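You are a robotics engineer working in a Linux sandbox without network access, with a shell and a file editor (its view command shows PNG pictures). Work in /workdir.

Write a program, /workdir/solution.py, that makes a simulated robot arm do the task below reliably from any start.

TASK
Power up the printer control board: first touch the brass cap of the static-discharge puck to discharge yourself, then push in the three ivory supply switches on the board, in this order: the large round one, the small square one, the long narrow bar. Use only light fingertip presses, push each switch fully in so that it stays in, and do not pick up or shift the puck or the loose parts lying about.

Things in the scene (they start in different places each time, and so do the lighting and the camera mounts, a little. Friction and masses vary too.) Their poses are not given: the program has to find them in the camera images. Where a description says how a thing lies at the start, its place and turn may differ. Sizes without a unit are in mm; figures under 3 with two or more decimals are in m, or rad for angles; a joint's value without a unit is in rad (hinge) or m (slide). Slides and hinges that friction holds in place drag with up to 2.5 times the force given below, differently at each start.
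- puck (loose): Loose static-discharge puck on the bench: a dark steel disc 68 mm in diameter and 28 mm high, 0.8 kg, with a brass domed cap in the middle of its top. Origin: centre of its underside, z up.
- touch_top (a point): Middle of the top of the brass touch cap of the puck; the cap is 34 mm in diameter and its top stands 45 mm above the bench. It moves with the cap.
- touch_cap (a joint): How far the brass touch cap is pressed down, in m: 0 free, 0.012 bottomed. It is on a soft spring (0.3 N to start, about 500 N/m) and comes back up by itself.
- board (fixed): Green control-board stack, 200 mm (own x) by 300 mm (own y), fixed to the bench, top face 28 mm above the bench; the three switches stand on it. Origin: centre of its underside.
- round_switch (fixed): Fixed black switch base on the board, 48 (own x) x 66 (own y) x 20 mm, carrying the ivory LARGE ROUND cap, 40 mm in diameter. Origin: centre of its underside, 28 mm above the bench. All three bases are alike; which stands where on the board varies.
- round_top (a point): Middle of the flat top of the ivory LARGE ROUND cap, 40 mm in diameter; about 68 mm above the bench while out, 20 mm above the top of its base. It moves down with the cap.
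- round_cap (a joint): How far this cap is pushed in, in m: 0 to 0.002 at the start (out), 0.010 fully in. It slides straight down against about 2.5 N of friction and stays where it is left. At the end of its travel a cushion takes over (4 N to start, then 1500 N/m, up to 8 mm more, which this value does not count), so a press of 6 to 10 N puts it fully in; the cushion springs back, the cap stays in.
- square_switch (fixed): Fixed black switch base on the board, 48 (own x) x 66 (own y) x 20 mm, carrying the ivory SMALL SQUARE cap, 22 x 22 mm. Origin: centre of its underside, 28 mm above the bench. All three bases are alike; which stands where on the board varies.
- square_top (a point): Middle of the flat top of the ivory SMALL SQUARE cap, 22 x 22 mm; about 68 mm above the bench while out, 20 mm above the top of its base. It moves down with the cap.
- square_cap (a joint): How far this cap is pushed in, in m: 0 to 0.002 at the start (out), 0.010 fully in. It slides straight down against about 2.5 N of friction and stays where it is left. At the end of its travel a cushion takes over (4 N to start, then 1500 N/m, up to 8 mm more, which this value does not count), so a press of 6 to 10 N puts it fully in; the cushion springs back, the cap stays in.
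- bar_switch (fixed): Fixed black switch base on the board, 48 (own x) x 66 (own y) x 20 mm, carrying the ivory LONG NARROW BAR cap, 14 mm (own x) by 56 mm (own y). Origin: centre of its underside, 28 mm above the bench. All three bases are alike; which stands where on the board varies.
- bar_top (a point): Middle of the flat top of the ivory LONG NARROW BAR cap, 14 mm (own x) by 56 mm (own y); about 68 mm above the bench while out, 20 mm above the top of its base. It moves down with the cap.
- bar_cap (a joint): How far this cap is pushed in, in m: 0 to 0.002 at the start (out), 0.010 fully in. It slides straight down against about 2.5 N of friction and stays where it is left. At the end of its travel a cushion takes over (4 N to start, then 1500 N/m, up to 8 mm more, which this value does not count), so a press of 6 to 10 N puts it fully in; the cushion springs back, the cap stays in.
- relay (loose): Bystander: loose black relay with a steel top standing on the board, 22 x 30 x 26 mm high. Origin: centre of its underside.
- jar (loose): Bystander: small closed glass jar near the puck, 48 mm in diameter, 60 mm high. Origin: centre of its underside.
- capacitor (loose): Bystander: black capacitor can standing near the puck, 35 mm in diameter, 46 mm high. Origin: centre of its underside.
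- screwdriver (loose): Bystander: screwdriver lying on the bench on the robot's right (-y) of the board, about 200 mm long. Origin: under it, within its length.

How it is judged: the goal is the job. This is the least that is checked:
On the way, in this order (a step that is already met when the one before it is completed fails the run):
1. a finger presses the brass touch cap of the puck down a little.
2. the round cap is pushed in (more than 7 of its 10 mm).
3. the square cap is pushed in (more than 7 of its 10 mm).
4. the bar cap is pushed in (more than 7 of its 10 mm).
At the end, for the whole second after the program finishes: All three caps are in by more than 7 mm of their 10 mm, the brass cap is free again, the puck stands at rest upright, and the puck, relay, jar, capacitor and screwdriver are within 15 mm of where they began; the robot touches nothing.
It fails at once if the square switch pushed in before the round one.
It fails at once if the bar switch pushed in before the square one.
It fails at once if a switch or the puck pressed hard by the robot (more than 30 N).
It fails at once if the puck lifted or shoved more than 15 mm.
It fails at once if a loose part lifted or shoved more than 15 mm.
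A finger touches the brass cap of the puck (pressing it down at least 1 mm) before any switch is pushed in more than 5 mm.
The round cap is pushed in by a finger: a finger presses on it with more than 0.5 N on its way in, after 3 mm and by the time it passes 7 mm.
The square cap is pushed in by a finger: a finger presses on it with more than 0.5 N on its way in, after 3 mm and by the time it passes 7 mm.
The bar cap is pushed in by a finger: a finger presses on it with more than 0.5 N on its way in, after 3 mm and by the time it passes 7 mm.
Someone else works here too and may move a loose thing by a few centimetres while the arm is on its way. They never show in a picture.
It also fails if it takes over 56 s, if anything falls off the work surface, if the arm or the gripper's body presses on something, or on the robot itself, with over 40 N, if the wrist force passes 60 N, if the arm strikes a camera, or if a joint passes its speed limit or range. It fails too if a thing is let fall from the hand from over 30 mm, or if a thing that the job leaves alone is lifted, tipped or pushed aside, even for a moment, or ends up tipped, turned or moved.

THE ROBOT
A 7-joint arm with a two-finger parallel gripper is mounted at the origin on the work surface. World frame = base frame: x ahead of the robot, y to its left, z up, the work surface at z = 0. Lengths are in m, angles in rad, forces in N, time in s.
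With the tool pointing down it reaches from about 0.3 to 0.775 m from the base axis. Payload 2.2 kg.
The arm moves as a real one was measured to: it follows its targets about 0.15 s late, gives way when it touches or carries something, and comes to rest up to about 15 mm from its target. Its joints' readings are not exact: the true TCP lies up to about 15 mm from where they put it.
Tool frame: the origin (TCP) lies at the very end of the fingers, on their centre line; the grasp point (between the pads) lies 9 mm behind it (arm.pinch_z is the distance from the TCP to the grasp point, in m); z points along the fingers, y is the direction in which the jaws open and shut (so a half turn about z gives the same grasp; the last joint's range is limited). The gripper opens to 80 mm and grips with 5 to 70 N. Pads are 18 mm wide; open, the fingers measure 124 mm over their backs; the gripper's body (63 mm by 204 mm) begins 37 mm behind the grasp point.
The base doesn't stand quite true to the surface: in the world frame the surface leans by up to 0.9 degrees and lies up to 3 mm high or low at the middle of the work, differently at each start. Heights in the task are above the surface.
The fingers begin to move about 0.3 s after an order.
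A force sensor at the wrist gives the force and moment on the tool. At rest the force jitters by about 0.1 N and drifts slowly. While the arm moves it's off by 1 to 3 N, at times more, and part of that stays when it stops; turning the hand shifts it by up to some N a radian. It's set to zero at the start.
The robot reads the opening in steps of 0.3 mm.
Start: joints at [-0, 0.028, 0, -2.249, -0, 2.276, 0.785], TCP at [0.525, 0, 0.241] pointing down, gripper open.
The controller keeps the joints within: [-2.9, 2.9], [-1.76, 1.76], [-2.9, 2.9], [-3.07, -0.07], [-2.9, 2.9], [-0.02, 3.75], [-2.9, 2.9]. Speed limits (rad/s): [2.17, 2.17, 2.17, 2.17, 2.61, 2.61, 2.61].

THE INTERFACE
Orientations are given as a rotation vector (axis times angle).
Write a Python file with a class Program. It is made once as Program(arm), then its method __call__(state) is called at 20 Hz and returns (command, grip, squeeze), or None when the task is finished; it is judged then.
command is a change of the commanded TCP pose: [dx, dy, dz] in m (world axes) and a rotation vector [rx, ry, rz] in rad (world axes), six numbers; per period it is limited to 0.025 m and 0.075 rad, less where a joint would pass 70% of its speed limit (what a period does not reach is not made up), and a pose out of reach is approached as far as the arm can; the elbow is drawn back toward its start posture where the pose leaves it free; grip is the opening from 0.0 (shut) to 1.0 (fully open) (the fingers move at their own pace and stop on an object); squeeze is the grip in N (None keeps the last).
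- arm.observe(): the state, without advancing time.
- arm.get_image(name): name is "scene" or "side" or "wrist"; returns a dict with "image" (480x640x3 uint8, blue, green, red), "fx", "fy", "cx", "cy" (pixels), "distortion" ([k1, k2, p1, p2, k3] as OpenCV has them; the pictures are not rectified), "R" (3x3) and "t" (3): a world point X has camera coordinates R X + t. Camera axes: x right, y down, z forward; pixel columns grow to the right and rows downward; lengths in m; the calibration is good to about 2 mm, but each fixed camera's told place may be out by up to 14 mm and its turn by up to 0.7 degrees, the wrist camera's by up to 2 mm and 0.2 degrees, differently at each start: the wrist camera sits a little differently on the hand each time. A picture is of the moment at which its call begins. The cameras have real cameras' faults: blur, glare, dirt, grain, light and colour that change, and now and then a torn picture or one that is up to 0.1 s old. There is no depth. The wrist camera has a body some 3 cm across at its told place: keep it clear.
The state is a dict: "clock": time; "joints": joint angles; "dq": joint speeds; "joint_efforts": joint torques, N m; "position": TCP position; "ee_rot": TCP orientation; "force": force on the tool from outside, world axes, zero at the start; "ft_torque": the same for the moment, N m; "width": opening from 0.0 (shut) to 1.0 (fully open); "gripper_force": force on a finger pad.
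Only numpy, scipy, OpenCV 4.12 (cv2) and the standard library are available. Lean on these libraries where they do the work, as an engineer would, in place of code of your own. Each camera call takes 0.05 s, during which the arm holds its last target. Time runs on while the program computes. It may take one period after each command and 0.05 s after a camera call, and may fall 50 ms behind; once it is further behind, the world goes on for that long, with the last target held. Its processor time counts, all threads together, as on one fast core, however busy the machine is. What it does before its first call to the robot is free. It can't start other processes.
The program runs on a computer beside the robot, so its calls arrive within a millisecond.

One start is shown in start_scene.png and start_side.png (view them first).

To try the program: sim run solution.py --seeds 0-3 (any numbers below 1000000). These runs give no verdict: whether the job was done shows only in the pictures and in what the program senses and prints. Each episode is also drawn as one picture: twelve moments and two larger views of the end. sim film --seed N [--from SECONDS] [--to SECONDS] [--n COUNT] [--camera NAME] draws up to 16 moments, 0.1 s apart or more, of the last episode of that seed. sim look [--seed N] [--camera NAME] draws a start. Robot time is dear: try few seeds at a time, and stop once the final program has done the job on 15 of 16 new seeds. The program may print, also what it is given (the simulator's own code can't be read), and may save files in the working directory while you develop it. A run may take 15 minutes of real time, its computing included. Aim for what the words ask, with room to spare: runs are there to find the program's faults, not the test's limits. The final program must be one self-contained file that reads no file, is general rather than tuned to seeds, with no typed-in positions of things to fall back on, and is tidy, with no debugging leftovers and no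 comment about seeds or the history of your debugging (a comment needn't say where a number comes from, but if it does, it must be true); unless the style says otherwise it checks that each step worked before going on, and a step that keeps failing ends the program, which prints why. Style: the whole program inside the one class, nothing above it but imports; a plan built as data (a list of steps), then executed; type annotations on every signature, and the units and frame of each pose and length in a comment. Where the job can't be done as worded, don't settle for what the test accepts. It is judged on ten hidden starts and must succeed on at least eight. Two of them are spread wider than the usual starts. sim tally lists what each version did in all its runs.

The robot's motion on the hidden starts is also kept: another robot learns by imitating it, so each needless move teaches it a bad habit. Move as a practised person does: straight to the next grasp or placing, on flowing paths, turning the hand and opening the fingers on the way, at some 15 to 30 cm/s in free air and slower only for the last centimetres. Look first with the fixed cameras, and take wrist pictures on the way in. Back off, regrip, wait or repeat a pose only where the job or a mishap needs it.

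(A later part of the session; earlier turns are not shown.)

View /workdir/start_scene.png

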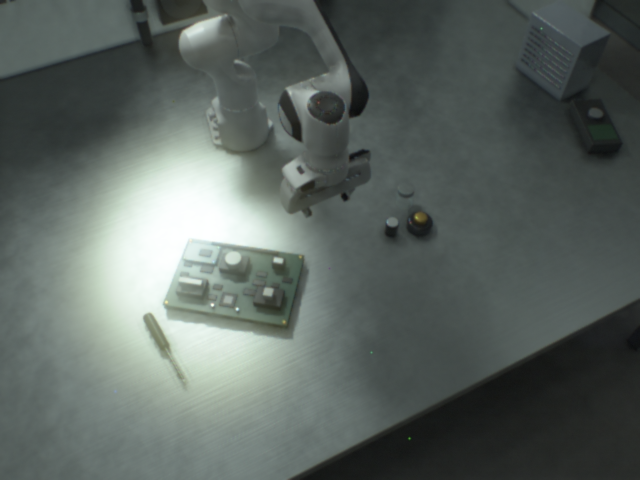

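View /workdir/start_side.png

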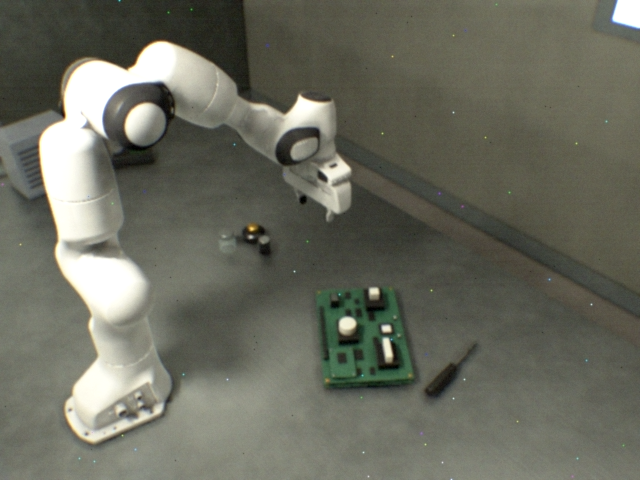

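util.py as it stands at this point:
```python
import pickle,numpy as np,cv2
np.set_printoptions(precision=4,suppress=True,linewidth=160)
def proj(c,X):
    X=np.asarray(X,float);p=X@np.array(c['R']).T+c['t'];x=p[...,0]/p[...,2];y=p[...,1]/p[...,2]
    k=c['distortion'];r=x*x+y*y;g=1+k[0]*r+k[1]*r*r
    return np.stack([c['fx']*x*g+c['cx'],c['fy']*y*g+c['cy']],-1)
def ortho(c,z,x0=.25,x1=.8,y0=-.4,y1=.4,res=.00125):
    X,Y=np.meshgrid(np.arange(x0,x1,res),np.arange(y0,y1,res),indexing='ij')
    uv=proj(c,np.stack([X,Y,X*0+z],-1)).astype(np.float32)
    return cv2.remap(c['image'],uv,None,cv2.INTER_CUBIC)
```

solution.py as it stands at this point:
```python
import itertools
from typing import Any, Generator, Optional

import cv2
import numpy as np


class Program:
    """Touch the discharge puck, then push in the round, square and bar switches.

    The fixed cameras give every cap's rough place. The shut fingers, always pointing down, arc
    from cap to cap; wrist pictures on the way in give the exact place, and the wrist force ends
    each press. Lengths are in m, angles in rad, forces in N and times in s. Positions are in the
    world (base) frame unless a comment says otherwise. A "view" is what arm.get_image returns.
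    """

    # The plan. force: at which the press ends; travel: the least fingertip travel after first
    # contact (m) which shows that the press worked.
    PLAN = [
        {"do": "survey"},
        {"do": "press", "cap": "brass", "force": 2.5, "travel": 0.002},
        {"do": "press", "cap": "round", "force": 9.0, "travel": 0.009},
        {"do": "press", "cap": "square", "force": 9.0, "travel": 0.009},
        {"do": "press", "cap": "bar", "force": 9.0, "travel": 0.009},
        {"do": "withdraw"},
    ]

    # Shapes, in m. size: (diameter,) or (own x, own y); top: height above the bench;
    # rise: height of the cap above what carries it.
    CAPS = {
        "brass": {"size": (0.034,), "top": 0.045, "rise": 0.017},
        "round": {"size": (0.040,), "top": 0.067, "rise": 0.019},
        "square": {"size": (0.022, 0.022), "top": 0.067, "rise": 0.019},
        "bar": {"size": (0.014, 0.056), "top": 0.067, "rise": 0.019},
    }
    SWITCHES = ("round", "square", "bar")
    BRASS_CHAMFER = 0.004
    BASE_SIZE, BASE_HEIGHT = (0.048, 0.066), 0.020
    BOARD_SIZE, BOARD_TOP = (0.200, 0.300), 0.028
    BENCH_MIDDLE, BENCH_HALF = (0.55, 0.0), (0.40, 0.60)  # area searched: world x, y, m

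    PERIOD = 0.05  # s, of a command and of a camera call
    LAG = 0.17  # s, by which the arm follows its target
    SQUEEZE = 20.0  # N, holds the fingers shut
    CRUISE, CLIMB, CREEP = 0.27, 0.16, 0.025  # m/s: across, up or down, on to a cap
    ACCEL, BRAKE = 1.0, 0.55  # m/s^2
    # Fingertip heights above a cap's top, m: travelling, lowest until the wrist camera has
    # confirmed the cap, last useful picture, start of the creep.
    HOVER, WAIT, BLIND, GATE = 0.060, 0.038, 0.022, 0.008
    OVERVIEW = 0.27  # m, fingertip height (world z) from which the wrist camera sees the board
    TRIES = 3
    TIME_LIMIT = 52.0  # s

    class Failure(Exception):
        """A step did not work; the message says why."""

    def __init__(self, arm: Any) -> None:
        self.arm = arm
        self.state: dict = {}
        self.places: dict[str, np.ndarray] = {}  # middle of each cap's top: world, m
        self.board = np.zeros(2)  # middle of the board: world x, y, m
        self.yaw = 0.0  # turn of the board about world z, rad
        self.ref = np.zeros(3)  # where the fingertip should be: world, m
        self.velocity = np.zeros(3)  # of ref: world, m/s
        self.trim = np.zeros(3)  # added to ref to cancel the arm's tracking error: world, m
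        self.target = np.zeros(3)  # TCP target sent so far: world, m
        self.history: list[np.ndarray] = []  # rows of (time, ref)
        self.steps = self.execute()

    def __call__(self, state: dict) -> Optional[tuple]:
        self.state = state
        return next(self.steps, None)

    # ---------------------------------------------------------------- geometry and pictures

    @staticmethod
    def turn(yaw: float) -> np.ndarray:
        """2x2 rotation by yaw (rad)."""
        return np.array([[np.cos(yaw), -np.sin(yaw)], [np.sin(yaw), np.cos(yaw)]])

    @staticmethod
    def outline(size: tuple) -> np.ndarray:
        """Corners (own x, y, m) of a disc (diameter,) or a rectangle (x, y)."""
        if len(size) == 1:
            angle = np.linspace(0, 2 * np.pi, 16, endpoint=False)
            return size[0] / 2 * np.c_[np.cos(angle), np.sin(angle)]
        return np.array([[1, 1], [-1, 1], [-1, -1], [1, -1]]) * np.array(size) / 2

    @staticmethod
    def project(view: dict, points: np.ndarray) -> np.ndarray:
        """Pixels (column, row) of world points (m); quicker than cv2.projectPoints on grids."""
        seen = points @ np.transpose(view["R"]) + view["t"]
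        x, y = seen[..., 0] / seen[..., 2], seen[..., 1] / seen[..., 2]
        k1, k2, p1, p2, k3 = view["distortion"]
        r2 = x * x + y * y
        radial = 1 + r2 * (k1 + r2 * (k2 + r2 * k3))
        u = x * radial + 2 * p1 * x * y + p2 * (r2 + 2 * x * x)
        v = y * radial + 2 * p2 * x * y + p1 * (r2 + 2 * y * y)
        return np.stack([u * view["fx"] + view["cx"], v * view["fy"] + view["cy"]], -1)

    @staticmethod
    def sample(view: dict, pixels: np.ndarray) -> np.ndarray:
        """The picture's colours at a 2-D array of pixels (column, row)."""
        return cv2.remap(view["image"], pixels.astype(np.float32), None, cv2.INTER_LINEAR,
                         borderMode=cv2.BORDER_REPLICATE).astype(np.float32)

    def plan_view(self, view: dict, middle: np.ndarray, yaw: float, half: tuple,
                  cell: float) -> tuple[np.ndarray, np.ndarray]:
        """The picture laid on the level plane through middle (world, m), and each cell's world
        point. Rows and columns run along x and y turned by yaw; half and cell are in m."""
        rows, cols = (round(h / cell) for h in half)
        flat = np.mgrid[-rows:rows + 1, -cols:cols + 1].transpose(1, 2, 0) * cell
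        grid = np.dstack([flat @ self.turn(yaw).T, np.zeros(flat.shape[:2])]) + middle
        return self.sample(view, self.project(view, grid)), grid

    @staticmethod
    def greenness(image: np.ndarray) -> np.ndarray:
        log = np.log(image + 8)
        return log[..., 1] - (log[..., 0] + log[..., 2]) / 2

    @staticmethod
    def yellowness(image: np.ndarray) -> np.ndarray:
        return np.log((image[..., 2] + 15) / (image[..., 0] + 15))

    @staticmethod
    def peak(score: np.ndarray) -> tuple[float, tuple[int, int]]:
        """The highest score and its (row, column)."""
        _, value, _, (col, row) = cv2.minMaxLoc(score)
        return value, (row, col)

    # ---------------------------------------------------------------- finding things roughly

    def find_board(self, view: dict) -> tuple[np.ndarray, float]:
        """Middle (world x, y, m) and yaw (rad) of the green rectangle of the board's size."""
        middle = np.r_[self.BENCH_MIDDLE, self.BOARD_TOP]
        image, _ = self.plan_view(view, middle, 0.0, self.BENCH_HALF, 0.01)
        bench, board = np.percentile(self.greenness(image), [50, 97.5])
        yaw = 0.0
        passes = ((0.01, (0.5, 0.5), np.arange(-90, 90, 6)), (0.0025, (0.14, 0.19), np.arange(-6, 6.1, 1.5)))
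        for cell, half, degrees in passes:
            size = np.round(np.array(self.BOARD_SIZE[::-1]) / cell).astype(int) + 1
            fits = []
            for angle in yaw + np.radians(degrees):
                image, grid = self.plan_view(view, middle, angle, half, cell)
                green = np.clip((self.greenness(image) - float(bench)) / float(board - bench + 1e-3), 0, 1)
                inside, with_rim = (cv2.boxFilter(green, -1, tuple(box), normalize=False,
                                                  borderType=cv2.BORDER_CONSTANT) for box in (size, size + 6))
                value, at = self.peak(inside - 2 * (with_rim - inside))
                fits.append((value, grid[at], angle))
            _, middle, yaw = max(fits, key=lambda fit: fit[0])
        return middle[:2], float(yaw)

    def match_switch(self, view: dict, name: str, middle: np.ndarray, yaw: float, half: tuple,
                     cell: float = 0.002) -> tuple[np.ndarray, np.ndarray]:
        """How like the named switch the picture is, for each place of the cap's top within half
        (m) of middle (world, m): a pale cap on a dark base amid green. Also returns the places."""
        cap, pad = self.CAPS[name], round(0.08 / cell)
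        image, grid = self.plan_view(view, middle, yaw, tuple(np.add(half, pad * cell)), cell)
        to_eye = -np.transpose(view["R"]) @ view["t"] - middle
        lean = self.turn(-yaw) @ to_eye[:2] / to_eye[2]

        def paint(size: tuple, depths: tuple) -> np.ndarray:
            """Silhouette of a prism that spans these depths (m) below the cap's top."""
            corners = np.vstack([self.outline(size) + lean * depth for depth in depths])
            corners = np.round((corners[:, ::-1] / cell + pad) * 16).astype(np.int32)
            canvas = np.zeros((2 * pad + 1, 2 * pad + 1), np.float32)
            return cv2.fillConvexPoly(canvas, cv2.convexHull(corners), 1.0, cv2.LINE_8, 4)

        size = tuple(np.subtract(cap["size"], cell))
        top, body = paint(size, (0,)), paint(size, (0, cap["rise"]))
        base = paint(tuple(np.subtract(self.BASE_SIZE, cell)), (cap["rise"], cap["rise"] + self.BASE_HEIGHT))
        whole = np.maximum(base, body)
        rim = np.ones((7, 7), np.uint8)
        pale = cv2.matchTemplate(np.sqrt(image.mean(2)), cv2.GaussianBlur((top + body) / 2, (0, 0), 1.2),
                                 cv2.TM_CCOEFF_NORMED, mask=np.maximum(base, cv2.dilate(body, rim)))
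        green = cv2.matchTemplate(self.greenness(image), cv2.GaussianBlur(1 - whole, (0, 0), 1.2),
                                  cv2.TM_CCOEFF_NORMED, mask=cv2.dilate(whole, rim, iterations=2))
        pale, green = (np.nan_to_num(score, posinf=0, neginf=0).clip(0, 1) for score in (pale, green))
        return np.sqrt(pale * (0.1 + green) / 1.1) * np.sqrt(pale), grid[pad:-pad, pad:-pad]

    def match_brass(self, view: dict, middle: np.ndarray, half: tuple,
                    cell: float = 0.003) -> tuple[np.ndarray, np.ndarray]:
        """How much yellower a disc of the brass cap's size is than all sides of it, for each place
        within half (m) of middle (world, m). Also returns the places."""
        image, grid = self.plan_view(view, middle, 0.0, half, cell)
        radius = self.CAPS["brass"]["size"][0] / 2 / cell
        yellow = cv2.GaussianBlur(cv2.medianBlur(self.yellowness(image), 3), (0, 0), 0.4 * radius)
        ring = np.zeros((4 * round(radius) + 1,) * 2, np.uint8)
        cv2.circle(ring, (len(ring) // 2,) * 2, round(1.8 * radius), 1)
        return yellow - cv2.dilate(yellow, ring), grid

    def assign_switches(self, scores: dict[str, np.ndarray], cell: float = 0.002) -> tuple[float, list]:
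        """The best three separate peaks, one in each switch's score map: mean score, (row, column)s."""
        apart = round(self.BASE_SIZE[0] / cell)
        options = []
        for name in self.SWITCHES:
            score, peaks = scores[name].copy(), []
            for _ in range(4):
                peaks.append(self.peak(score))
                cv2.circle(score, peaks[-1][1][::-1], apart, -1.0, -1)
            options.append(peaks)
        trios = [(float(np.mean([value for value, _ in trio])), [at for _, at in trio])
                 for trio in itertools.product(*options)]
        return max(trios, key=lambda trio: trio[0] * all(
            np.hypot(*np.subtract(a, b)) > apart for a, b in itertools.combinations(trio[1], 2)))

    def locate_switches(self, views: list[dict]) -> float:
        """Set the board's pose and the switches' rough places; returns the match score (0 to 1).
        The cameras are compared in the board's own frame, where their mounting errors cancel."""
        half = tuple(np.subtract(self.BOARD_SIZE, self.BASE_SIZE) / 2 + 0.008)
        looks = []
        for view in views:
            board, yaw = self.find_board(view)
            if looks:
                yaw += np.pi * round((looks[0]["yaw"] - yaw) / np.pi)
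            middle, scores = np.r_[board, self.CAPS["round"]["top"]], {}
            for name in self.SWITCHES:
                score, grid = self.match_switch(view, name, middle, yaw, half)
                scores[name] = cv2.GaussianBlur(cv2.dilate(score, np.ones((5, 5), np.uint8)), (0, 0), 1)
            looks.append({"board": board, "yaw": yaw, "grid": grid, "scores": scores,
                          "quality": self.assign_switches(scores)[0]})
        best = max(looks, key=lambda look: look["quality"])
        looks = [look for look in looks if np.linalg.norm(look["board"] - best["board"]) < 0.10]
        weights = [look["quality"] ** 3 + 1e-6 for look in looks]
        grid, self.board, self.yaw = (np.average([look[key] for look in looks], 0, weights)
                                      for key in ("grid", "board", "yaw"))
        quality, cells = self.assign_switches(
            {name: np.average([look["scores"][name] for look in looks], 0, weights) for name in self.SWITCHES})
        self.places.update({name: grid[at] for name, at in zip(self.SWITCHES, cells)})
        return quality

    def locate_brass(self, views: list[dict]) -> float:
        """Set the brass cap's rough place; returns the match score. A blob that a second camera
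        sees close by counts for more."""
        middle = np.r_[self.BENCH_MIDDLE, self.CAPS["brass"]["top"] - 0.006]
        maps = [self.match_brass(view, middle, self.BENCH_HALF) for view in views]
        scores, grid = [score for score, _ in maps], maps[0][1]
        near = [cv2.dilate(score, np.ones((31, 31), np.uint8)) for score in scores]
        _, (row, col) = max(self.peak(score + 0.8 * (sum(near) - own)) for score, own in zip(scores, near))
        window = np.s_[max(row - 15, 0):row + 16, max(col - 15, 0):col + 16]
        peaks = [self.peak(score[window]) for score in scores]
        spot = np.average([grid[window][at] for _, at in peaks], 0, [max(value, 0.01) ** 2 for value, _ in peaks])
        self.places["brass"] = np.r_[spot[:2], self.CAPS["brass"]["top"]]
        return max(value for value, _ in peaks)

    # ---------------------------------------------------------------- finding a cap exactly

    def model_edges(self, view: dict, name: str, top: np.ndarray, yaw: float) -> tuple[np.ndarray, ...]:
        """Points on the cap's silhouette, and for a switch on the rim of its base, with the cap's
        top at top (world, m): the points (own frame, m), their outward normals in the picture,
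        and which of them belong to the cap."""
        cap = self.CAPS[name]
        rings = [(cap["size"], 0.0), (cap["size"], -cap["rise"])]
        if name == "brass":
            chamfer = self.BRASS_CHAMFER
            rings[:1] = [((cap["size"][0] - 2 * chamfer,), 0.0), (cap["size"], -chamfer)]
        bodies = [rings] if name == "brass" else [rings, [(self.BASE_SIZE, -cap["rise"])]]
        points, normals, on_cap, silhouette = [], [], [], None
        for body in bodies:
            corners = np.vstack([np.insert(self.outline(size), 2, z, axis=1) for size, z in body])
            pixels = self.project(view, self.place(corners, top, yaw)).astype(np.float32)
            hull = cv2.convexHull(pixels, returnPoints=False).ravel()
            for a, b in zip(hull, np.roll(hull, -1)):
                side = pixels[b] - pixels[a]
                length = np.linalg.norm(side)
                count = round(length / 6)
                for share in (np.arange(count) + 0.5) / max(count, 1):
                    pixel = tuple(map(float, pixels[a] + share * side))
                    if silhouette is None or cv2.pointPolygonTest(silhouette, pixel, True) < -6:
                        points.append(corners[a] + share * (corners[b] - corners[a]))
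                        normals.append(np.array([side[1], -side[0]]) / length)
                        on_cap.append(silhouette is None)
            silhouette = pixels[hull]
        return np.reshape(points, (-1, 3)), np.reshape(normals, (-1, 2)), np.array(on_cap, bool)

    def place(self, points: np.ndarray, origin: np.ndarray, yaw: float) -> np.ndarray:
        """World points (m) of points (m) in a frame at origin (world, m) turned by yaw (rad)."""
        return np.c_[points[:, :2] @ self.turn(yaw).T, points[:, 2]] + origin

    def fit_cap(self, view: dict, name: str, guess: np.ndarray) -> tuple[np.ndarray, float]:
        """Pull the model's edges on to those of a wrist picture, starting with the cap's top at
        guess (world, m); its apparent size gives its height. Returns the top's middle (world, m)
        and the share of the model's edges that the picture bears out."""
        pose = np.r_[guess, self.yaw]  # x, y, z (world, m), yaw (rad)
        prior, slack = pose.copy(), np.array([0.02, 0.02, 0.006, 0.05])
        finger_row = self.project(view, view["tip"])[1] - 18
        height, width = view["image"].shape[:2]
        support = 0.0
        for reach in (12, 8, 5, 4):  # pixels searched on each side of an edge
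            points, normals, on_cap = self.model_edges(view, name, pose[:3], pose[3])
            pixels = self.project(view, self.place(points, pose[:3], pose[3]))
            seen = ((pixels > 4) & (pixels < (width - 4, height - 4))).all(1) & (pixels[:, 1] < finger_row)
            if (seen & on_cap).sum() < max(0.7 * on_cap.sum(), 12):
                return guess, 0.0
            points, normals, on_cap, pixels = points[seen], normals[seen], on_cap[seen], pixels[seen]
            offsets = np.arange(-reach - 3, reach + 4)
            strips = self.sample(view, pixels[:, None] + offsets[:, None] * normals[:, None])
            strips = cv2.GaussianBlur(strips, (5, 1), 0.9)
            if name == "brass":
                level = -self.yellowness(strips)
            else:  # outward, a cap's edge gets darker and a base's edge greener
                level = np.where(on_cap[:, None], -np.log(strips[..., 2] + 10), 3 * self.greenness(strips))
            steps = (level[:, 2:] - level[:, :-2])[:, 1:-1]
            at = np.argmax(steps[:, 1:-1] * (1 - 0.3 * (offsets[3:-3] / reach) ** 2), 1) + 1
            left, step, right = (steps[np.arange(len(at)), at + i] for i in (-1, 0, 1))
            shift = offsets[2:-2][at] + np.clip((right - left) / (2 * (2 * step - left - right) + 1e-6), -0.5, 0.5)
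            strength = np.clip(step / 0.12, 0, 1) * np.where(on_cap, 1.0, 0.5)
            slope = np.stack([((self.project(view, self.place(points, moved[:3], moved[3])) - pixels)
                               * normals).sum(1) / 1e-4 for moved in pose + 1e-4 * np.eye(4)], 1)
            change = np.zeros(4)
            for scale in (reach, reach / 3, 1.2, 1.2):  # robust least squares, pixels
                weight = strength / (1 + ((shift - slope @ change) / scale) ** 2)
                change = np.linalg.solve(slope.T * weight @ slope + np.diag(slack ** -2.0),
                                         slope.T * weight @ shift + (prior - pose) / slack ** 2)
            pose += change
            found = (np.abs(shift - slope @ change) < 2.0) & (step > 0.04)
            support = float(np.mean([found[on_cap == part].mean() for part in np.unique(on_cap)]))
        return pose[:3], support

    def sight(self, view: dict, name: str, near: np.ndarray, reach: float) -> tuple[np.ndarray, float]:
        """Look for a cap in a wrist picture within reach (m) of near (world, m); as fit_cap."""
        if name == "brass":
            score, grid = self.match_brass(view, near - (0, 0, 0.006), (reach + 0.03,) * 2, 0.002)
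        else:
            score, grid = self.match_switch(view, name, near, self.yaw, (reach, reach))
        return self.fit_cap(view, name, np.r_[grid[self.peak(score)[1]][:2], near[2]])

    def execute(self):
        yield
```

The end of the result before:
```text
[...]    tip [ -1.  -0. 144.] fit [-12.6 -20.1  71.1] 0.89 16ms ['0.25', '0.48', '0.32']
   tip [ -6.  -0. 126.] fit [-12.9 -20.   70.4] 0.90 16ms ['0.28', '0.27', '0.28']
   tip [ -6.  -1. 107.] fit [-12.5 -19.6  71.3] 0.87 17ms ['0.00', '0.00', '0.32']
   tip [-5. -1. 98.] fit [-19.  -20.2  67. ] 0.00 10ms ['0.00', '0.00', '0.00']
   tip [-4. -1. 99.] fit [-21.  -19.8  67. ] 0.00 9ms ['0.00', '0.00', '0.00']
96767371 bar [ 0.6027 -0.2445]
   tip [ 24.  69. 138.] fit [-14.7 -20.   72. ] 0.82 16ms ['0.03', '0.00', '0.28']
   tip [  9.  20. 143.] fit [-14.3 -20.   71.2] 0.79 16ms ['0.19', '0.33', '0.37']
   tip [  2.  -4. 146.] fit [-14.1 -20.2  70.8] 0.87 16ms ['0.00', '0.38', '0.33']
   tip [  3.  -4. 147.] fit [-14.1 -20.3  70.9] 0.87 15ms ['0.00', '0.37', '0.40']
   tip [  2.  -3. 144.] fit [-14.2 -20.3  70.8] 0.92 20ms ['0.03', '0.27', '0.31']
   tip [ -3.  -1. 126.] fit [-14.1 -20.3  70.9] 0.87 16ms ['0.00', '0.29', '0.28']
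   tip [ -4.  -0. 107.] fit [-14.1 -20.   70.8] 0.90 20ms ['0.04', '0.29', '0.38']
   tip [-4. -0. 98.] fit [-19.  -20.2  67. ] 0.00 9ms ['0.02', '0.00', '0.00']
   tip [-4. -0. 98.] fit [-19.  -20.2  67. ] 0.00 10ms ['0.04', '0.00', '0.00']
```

```bash
cd /workdir; python3 - <<'E'
s=open('solution.py').read()
s=s[:s.index("\n    def execute(self)")]
s=s.replace("cv2.dilate(score, np.ones((5, 5), np.uint8)), (0, 0), 1)","cv2.dilate(score, np.ones((9, 9), np.uint8)), (0, 0), 2)")
s=s.replace("level = -self.yellowness(strips)","level = (strips[..., 0] - strips[..., 2]) / (strips[:, :4, 2].mean(1, keepdims=True) + 15)")
s=s.replace("""            support = float(np.mean([found[on_cap == part].mean() for part in np.unique(on_cap)]))
""","""            on_base = found[~on_cap].mean() if (~on_cap).any() else 1.0
            support = float(found[on_cap].mean() * min(1.0, 0.4 + on_base))
""")
s=s.replace("""        self.history: list[np.ndarray] = []  # rows of (time, ref)
""","""        self.history: list[np.ndarray] = []  # rows of (time, ref, upward force)
        self.left_at = -1.0  # top of the cap last pressed: world z, m
""")
s=s.replace("""    TRIES = 3
""","""    MIN_SUPPORT = 0.62  # share of a model's edges that a wrist picture must bear out
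    TRIES = 3
""")
s+='''
    def wrist_view(self) -> dict:
        """A wrist picture, with the fingertip's place (world, m) at that moment."""
        tip = self.arm.observe()["position"]
        return dict(self.arm.get_image("wrist"), tip=tip)

    def credible(self, name: str, top: np.ndarray, support: float) -> bool:
        """Whether a fit with its top at top (world, m) is the named cap and no look-alike."""
        return support >= self.MIN_SUPPORT and abs(top[2] - self.CAPS[name]["top"]) < 0.025

    def track(self, name: str, last: Optional[np.ndarray]) -> Optional[np.ndarray]:
        """The cap's top (world, m) in a new wrist picture, or None; last is the fix before."""
        view = self.wrist_view()
        if last is not None:
            top, support = self.fit_cap(view, name, last)
            if self.credible(name, top, support):
                return top
        top, support = self.sight(view, name, self.places[name], 0.06 if name == "brass" else 0.045)
        return top if self.credible(name, top, support) else None

    # ---------------------------------------------------------------- moving

    def move(self, velocity: np.ndarray, touching: bool = False) -> tuple:
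        """The command that carries ref on at velocity (world, m/s), within the acceleration limit.
        In free air the trim learns the gap between the fingertip and where ref was LAG ago."""
        state = self.arm.observe()
        now = state["clock"]
        if now > self.TIME_LIMIT + 3:
            raise self.Failure("out of time")
        dt = np.clip(now - self.history[-1][0], self.PERIOD, 2 * self.PERIOD)
        change = velocity - self.velocity
        self.velocity += change * min(1.0, self.ACCEL * dt / (np.linalg.norm(change) + 1e-9))
        past = np.array(self.history[-12:])
        was, before = (np.array([np.interp(now - ago, past[:, 0], past[:, axis]) for axis in (1, 2, 3)])
                       for ago in (self.LAG, self.LAG + 0.1))
        if not touching:
            across = np.linalg.norm((was - before)[:2]) / 0.1
            gain = 3.0 / (1 + (across / 0.10) ** 2)  # 1/s; at speed the gap is mostly lag
            self.trim = np.clip(self.trim + gain * dt * (was - state["position"]), -0.025, 0.025)
        self.ref = self.ref + self.velocity * dt
        self.history.append(np.r_[now, self.ref, state["force"][2]])
        step = self.ref + self.trim - self.target
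        step *= min(1.0, 0.024 / (np.linalg.norm(step) + 1e-9))
        self.target += step
        return np.r_[step, 0.0, 0.0, 0.0], 0.0, self.SQUEEZE

    def closing_speed(self, gap: float, limit: float) -> float:
        """Signed speed (m/s, at most limit) that brakes smoothly to rest over gap (m)."""
        return float(np.sign(gap) * min(limit, np.sqrt(2 * self.BRAKE * abs(gap)), 7 * abs(gap)))

    def steer(self, goal: np.ndarray, sink: float = 0.0) -> tuple:
        """The command that heads for goal (world, m), arriving with a downward speed sink (m/s).
        It moves across only as the fingertip comes clear of the cap last pressed."""
        gap = goal - self.ref
        distance = np.linalg.norm(gap[:2])
        clear = np.clip((self.ref[2] - self.left_at - 0.003) / 0.03, 0, 1)
        if clear == 1:
            self.left_at = -1.0
        across = gap[:2] / (distance + 1e-9) * self.closing_speed(distance, self.CRUISE) * clear
        return self.move(np.r_[across, self.closing_speed(gap[2], self.CLIMB) - sink], touching=clear < 0.7)

    def glide(self, goal: np.ndarray) -> Generator:
        """Go to goal (world, m) and let the arm catch up."""
        while np.linalg.norm(goal - self.ref) > 0.004:
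            yield self.steer(goal)
        for _ in range(round(self.LAG / self.PERIOD) + 1):
            yield self.steer(goal)

    def approach(self, name: str, known: bool) -> Generator:
        """Arc over to the cap and sink to GATE above it. Unless its place is known already, two
        wrist pictures on the way in must agree on it before the fingertip goes below WAIT."""
        span = np.linalg.norm((self.places[name] - self.ref)[:2]) + 1e-3
        excess = max(0.0, self.ref[2] - self.places[name][2] - self.HOVER)
        confirmed, last, misses, waited = known, None, 0, 0.0
        for tick in itertools.count():
            top = self.places[name]
            distance = np.linalg.norm((top - self.ref)[:2])
            tip = self.state["position"] - top
            in_view = np.linalg.norm(tip[:2]) < 0.11 and tip[2] > self.BLIND and self.left_at < 0
            if not known and in_view and tick % 2 == 0:
                fix = self.track(name, last)
                misses = misses + 1 if fix is None else 0
                if fix is not None:
                    if last is not None and np.all(np.abs(fix - last) < (0.003, 0.003, 0.005)):
                        self.places[name], confirmed = (fix + last) / 2, True
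                    elif not confirmed or np.linalg.norm((fix - top)[:2]) > 0.012:
                        self.places[name], confirmed = fix, False
                    last = fix
                elif name == "brass" and misses >= 2:  # the puck is loose and may have been moved
                    confirmed = False
                continue_at = self.places[name]
                top, distance = continue_at, np.linalg.norm((continue_at - self.ref)[:2])
            if not confirmed and distance < 0.004:
                waited += self.PERIOD
                if waited > 1.5:
                    raise self.Failure("the wrist camera does not find it")
            if confirmed and distance < 0.003 and self.ref[2] < top[2] + self.GATE + 0.002:
                return
            if self.left_at < 0 and self.state["force"][2] > 10:
                self.left_at = self.state["position"][2]
                raise self.Failure("touched something on the way")
            floor = self.GATE if confirmed else self.WAIT + 0.06 * max(0.0, waited - 0.3)
            height = floor + (self.HOVER - floor) * min(1.0, distance / 0.04) + excess * min(1.0, distance / span)
            yield self.steer(top + (0, 0, height), self.CREEP if confirmed and distance < 0.003 else 0.0)

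    def push(self, name: str, force: float) -> Generator:
        """Creep down until the cap pushes back with force (N). Returns the fingertip's heights
        (world z, m) at first contact and at the end."""
        top = self.places[name]
        zero = np.median([row[4] for row in self.history[-10:]])
        touch, load = self.state["position"][2], 0.0
        self.left_at = top[2]
        while True:
            height = self.state["position"][2]
            previous, load = load, self.state["force"][2] - zero
            if load < 0.8:
                touch = height
            if min(load, previous) > force or load > force + 3:
                self.velocity[:] = 0
                return touch, height
            if height < top[2] - 0.028 or self.ref[2] < top[2] - 0.06 or (load < 0.8 and height < top[2] - 0.014):
                raise self.Failure("the fingertip did not meet it where it was seen")
            speed = self.CREEP * np.clip(1.4 * (1 - load / force), 0.3, 1.0)
            yield self.move(np.array([0.0, 0.0, -speed]), touching=load > 0.8)

    def search(self, name: str) -> Generator:
        """Rise until the wrist camera sees the cap's whole neighbourhood and look for it there."""
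        middle = self.places[name][:2] if name == "brass" else self.board
        yield from self.glide(np.r_[middle, self.OVERVIEW])
        view = self.wrist_view()
        tiles = np.array(list(itertools.product((-0.07, 0, 0.07), (-0.12, -0.04, 0.04, 0.12), (0,))))
        fits = [self.sight(view, name, near, 0.045)
                for near in self.place(tiles, np.r_[middle, self.CAPS[name]["top"]], self.yaw)]
        fits = [fit for fit in fits if self.credible(name, *fit)]
        if fits:
            self.places[name] = max(fits, key=lambda fit: fit[1])[0]

    # ---------------------------------------------------------------- the steps of the plan

    def survey(self, step: dict) -> Generator:
        """Find all four caps roughly with the fixed cameras."""
        for _ in range(self.TRIES):
            views = [self.arm.get_image(camera) for camera in ("scene", "side")]
            switches, brass = self.locate_switches(views), self.locate_brass(views)
            if switches > 0.3 and brass > 0.15:
                return
            yield self.move(np.zeros(3))
        raise self.Failure(f"the fixed cameras do not show the {'puck' if switches > 0.3 else 'switches'}")

    def press(self, step: dict) -> Generator:
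        """Press one cap and check by height and travel that it, and nothing else, gave way."""
        name, force = step["cap"], step["force"]
        first_touch = None  # world z, m; set once a switch has been met at the height it was seen
        for attempt in range(self.TRIES):
            try:
                rough = self.places[name]
                if attempt:
                    yield from self.withdraw(step)
                    if first_touch is None:
                        yield from self.search(name)
                yield from self.approach(name, known=first_touch is not None)
                top = self.places[name]
                if name in self.SWITCHES and attempt == 0:  # the others share the survey's error
                    self.places.update({other: self.places[other] + top - rough
                                        for other in self.SWITCHES if other != name})
                touch, end = yield from self.push(name, force)
                if first_touch is None and abs(touch - top[2]) > 0.012:
                    raise self.Failure("the fingertip met something else")
                if name in self.SWITCHES:
                    touch = first_touch = touch if first_touch is None else first_touch
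                if touch - end < step["travel"]:
                    force += 2.0
                    raise self.Failure(f"it gave only {1000 * (touch - end):.1f} mm")
                print(f"{name}: pressed, {1000 * (touch - end):.1f} mm of fingertip travel")
                return
            except self.Failure as why:
                print(f"{name}, try {attempt + 1}: {why}")
                if self.state["clock"] > self.TIME_LIMIT:
                    break
        raise self.Failure(f"could not press the {name} cap")

    def withdraw(self, step: dict) -> Generator:
        """Lift the fingertip straight up, clear of the cap last pressed."""
        yield from self.glide(np.r_[self.ref[:2], max(self.ref[2], self.left_at + self.WAIT)])

    def execute(self) -> Generator:
        """Carry out the plan, yielding one command each period."""
        self.ref, self.target = np.array(self.state["position"]), np.array(self.state["position"])
        self.history.append(np.r_[self.state["clock"], self.ref, 0.0])
        for step in self.PLAN:
            try:
                yield from getattr(self, step["do"])(step)
            except self.Failure as why:
                print(f"Stopped at '{step['do']}': {why}")
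                yield from self.withdraw(step)
                return
'''
s=s.replace("""                continue_at = self.places[name]
                top, distance = continue_at, np.linalg.norm((continue_at - self.ref)[:2])
""","""                top = self.places[name]
""").replace("""            distance = np.linalg.norm((top - self.ref)[:2])
            tip =""","""            tip =""").replace("""            if not confirmed and distance < 0.004:""","""            distance = np.linalg.norm((top - self.ref)[:2])
            if not confirmed and distance < 0.004:""")
s=s.replace("""        if now > self.TIME_LIMIT + 3:
            raise self.Failure("out of time")
""","")
s=s.replace("""        self.state = state
        return""","""        self.state = state
        if state["clock"] > self.TIME_LIMIT:
            print("Stopped: out of time")
            return None
        return""").replace("""                if self.state["clock"] > self.TIME_LIMIT:
                    break
""","").replace("TIME_LIMIT = 52.0","TIME_LIMIT = 54.0")
open('solution.py','w').write(s)
E
cat > wrap.txt <<'E'

import pickle
Base=Program
class Program(Base):
    def __init__(self,arm):
        super().__init__(arm); self.L=[]; self.V=[]; self.ph='start'; self.key=0
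    def __call__(self,s):
        r=super().__call__(s)
        self.L.append((self.ph,s,self.ref.copy(),self.trim.copy(),{k:v.copy() for k,v in self.places.items()},r))
        if r is None:
            pickle.dump((self.L,self.V,self.yaw,self.fixed),open('data/run_%d.pkl'%self.key,'wb')); print('run',self.key)
        return r
    def locate_brass(self,views):
        self.key=self.key or int(views[0]['image'].astype(np.int64).sum()); self.fixed=views
        return super().locate_brass(views)
    def wrist_view(self):
        self.v=super().wrist_view(); return self.v
    def credible(self,name,top,support):
        self.sup=support; return super().credible(name,top,support)
    def track(self,name,last):
        pl=self.places[name].copy(); r=super().track(name,last); self.V.append((name,self.state['clock'],self.v,r,self.sup,pl,last)); return r
    def approach(self,name,known):
        self.ph='A'+name; yield from super().approach(name,known)
    def push(self,name,force):
        self.ph='P'+name; r=yield from super().push(name,force); self.ph='up'
        top=self.places[name]; ss=[l[1] for l in self.L if l[0]=='P'+name and l[1]['position'][2]<=r[0]] or [self.state]
        e=np.array([s['position'][:2]-top[:2] for s in ss])*1000
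        print('   t=%.1f top'%self.state['clock'],top.round(3),'touch-top %.1f'%((r[0]-top[2])*1000),'xy',e[0].round(1),e[-1].round(1),'sup',' '.join('%d'%(v[4]*100) for v in self.V if v[0]==name))
        return r
E
cat > show.py <<'E'
from util import *; import sys
L,V,yaw,_=pickle.load(open(f'data/run_{sys.argv[1]}.pkl','rb'))
a,b=(float(x) for x in sys.argv[2:4])
pv=None
for ph,s,ref,trim,pl,r in L:
    top=pl.get(ph[1:],np.zeros(3))
    if a<=s['clock']<=b:
        print('%.2f %-7s'%(s['clock'],ph),'tip',((s['position']-top)*1000).round(1),'ref',((ref-top)*1000).round(1),'trim',(trim*1000).round(1),'F',s['force'].round(1),'v',0 if pv is None else int(1000*np.linalg.norm(s['position']-pv['position'])/(s['clock']-pv['clock'])),*[('fix',None if v[3] is None else (v[3]*1000).round(1),round(v[4],2)) for v in V if v[1]==s['clock']])
    pv=s
E
cat solution.py wrap.txt > dev.py; sim run dev.py --seeds 0-1
```

```text
seed 0: ran (14.14 s, 0.09 s of it while the program computed)
  peaks (forces smoothed over 0.04 s; joint_speed as a share of its limit): {'wrist_N': 11.63, 'joint_speed': 0.35}
  printed:
       t=2.1 top [0.495 0.263 0.05 ] touch-top 6.4 xy [ 1.  -1.5] [ 1.9 -0.7] sup 91 91 94 98 94
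    brass: pressed, 8.0 mm of fingertip travel
       t=5.5 top [ 0.485 -0.009  0.075] touch-top -1.4 xy [-1.3  1. ] [1.8 1.1] sup 88 87 83 98 100
    round: pressed, 11.4 mm of fingertip travel
       t=8.9 top [ 0.546 -0.135  0.076] touch-top -1.6 xy [2.5 0.3] [2.4 0.4] sup 88 100 100 100 97
    square: pressed, 13.3 mm of fingertip travel
       t=12.1 top [0.6   0.038 0.077] touch-top -3.6 xy [-0.9 -0.9] [ 1.9 -0.8] sup 0 63 88 95 98
    bar: pressed, 10.1 mm of fingertip travel
    run 89708452
seed 1: ran (11.4 s, 0.15 s of it while the program computed)
  peaks (forces smoothed over 0.04 s; joint_speed as a share of its limit): {'wrist_N': 19.43, 'joint_speed': 0.3}
  printed:
       t=2.0 top [0.579 0.293 0.035] touch-top 14.3 xy [-0.8  1. ] [0.1 0.4] sup 88 88 94 95 87
    brass, try 1: the fingertip met something else
       t=5.8 top [0.582 0.294 0.028] touch-top 12.4 xy [-0.9 -0.5] [-0.9 -0.5] sup 88 88 94 95 87 87 100 93 100 85 88 88 80 86 77
    brass, try 2: the fingertip met something else
       t=9.5 top [0.594 0.297 0.042] touch-top -5.7 xy [-7.3 -1.1] [-7.3 -1.1] sup 88 88 94 95 87 87 100 93 100 85 88 88 80 86 77 100 100 100 100 91 85 94 86 82 88
    brass, try 3: it gave only 0.0 mm
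    Stopped at 'press': could not press the brass cap
    run 73625748
seed 0 drawn, picture: /workdir/pics/film_17_0.png
seed 1 drawn, picture: /workdir/pics/film_17_1.png
2 run
```

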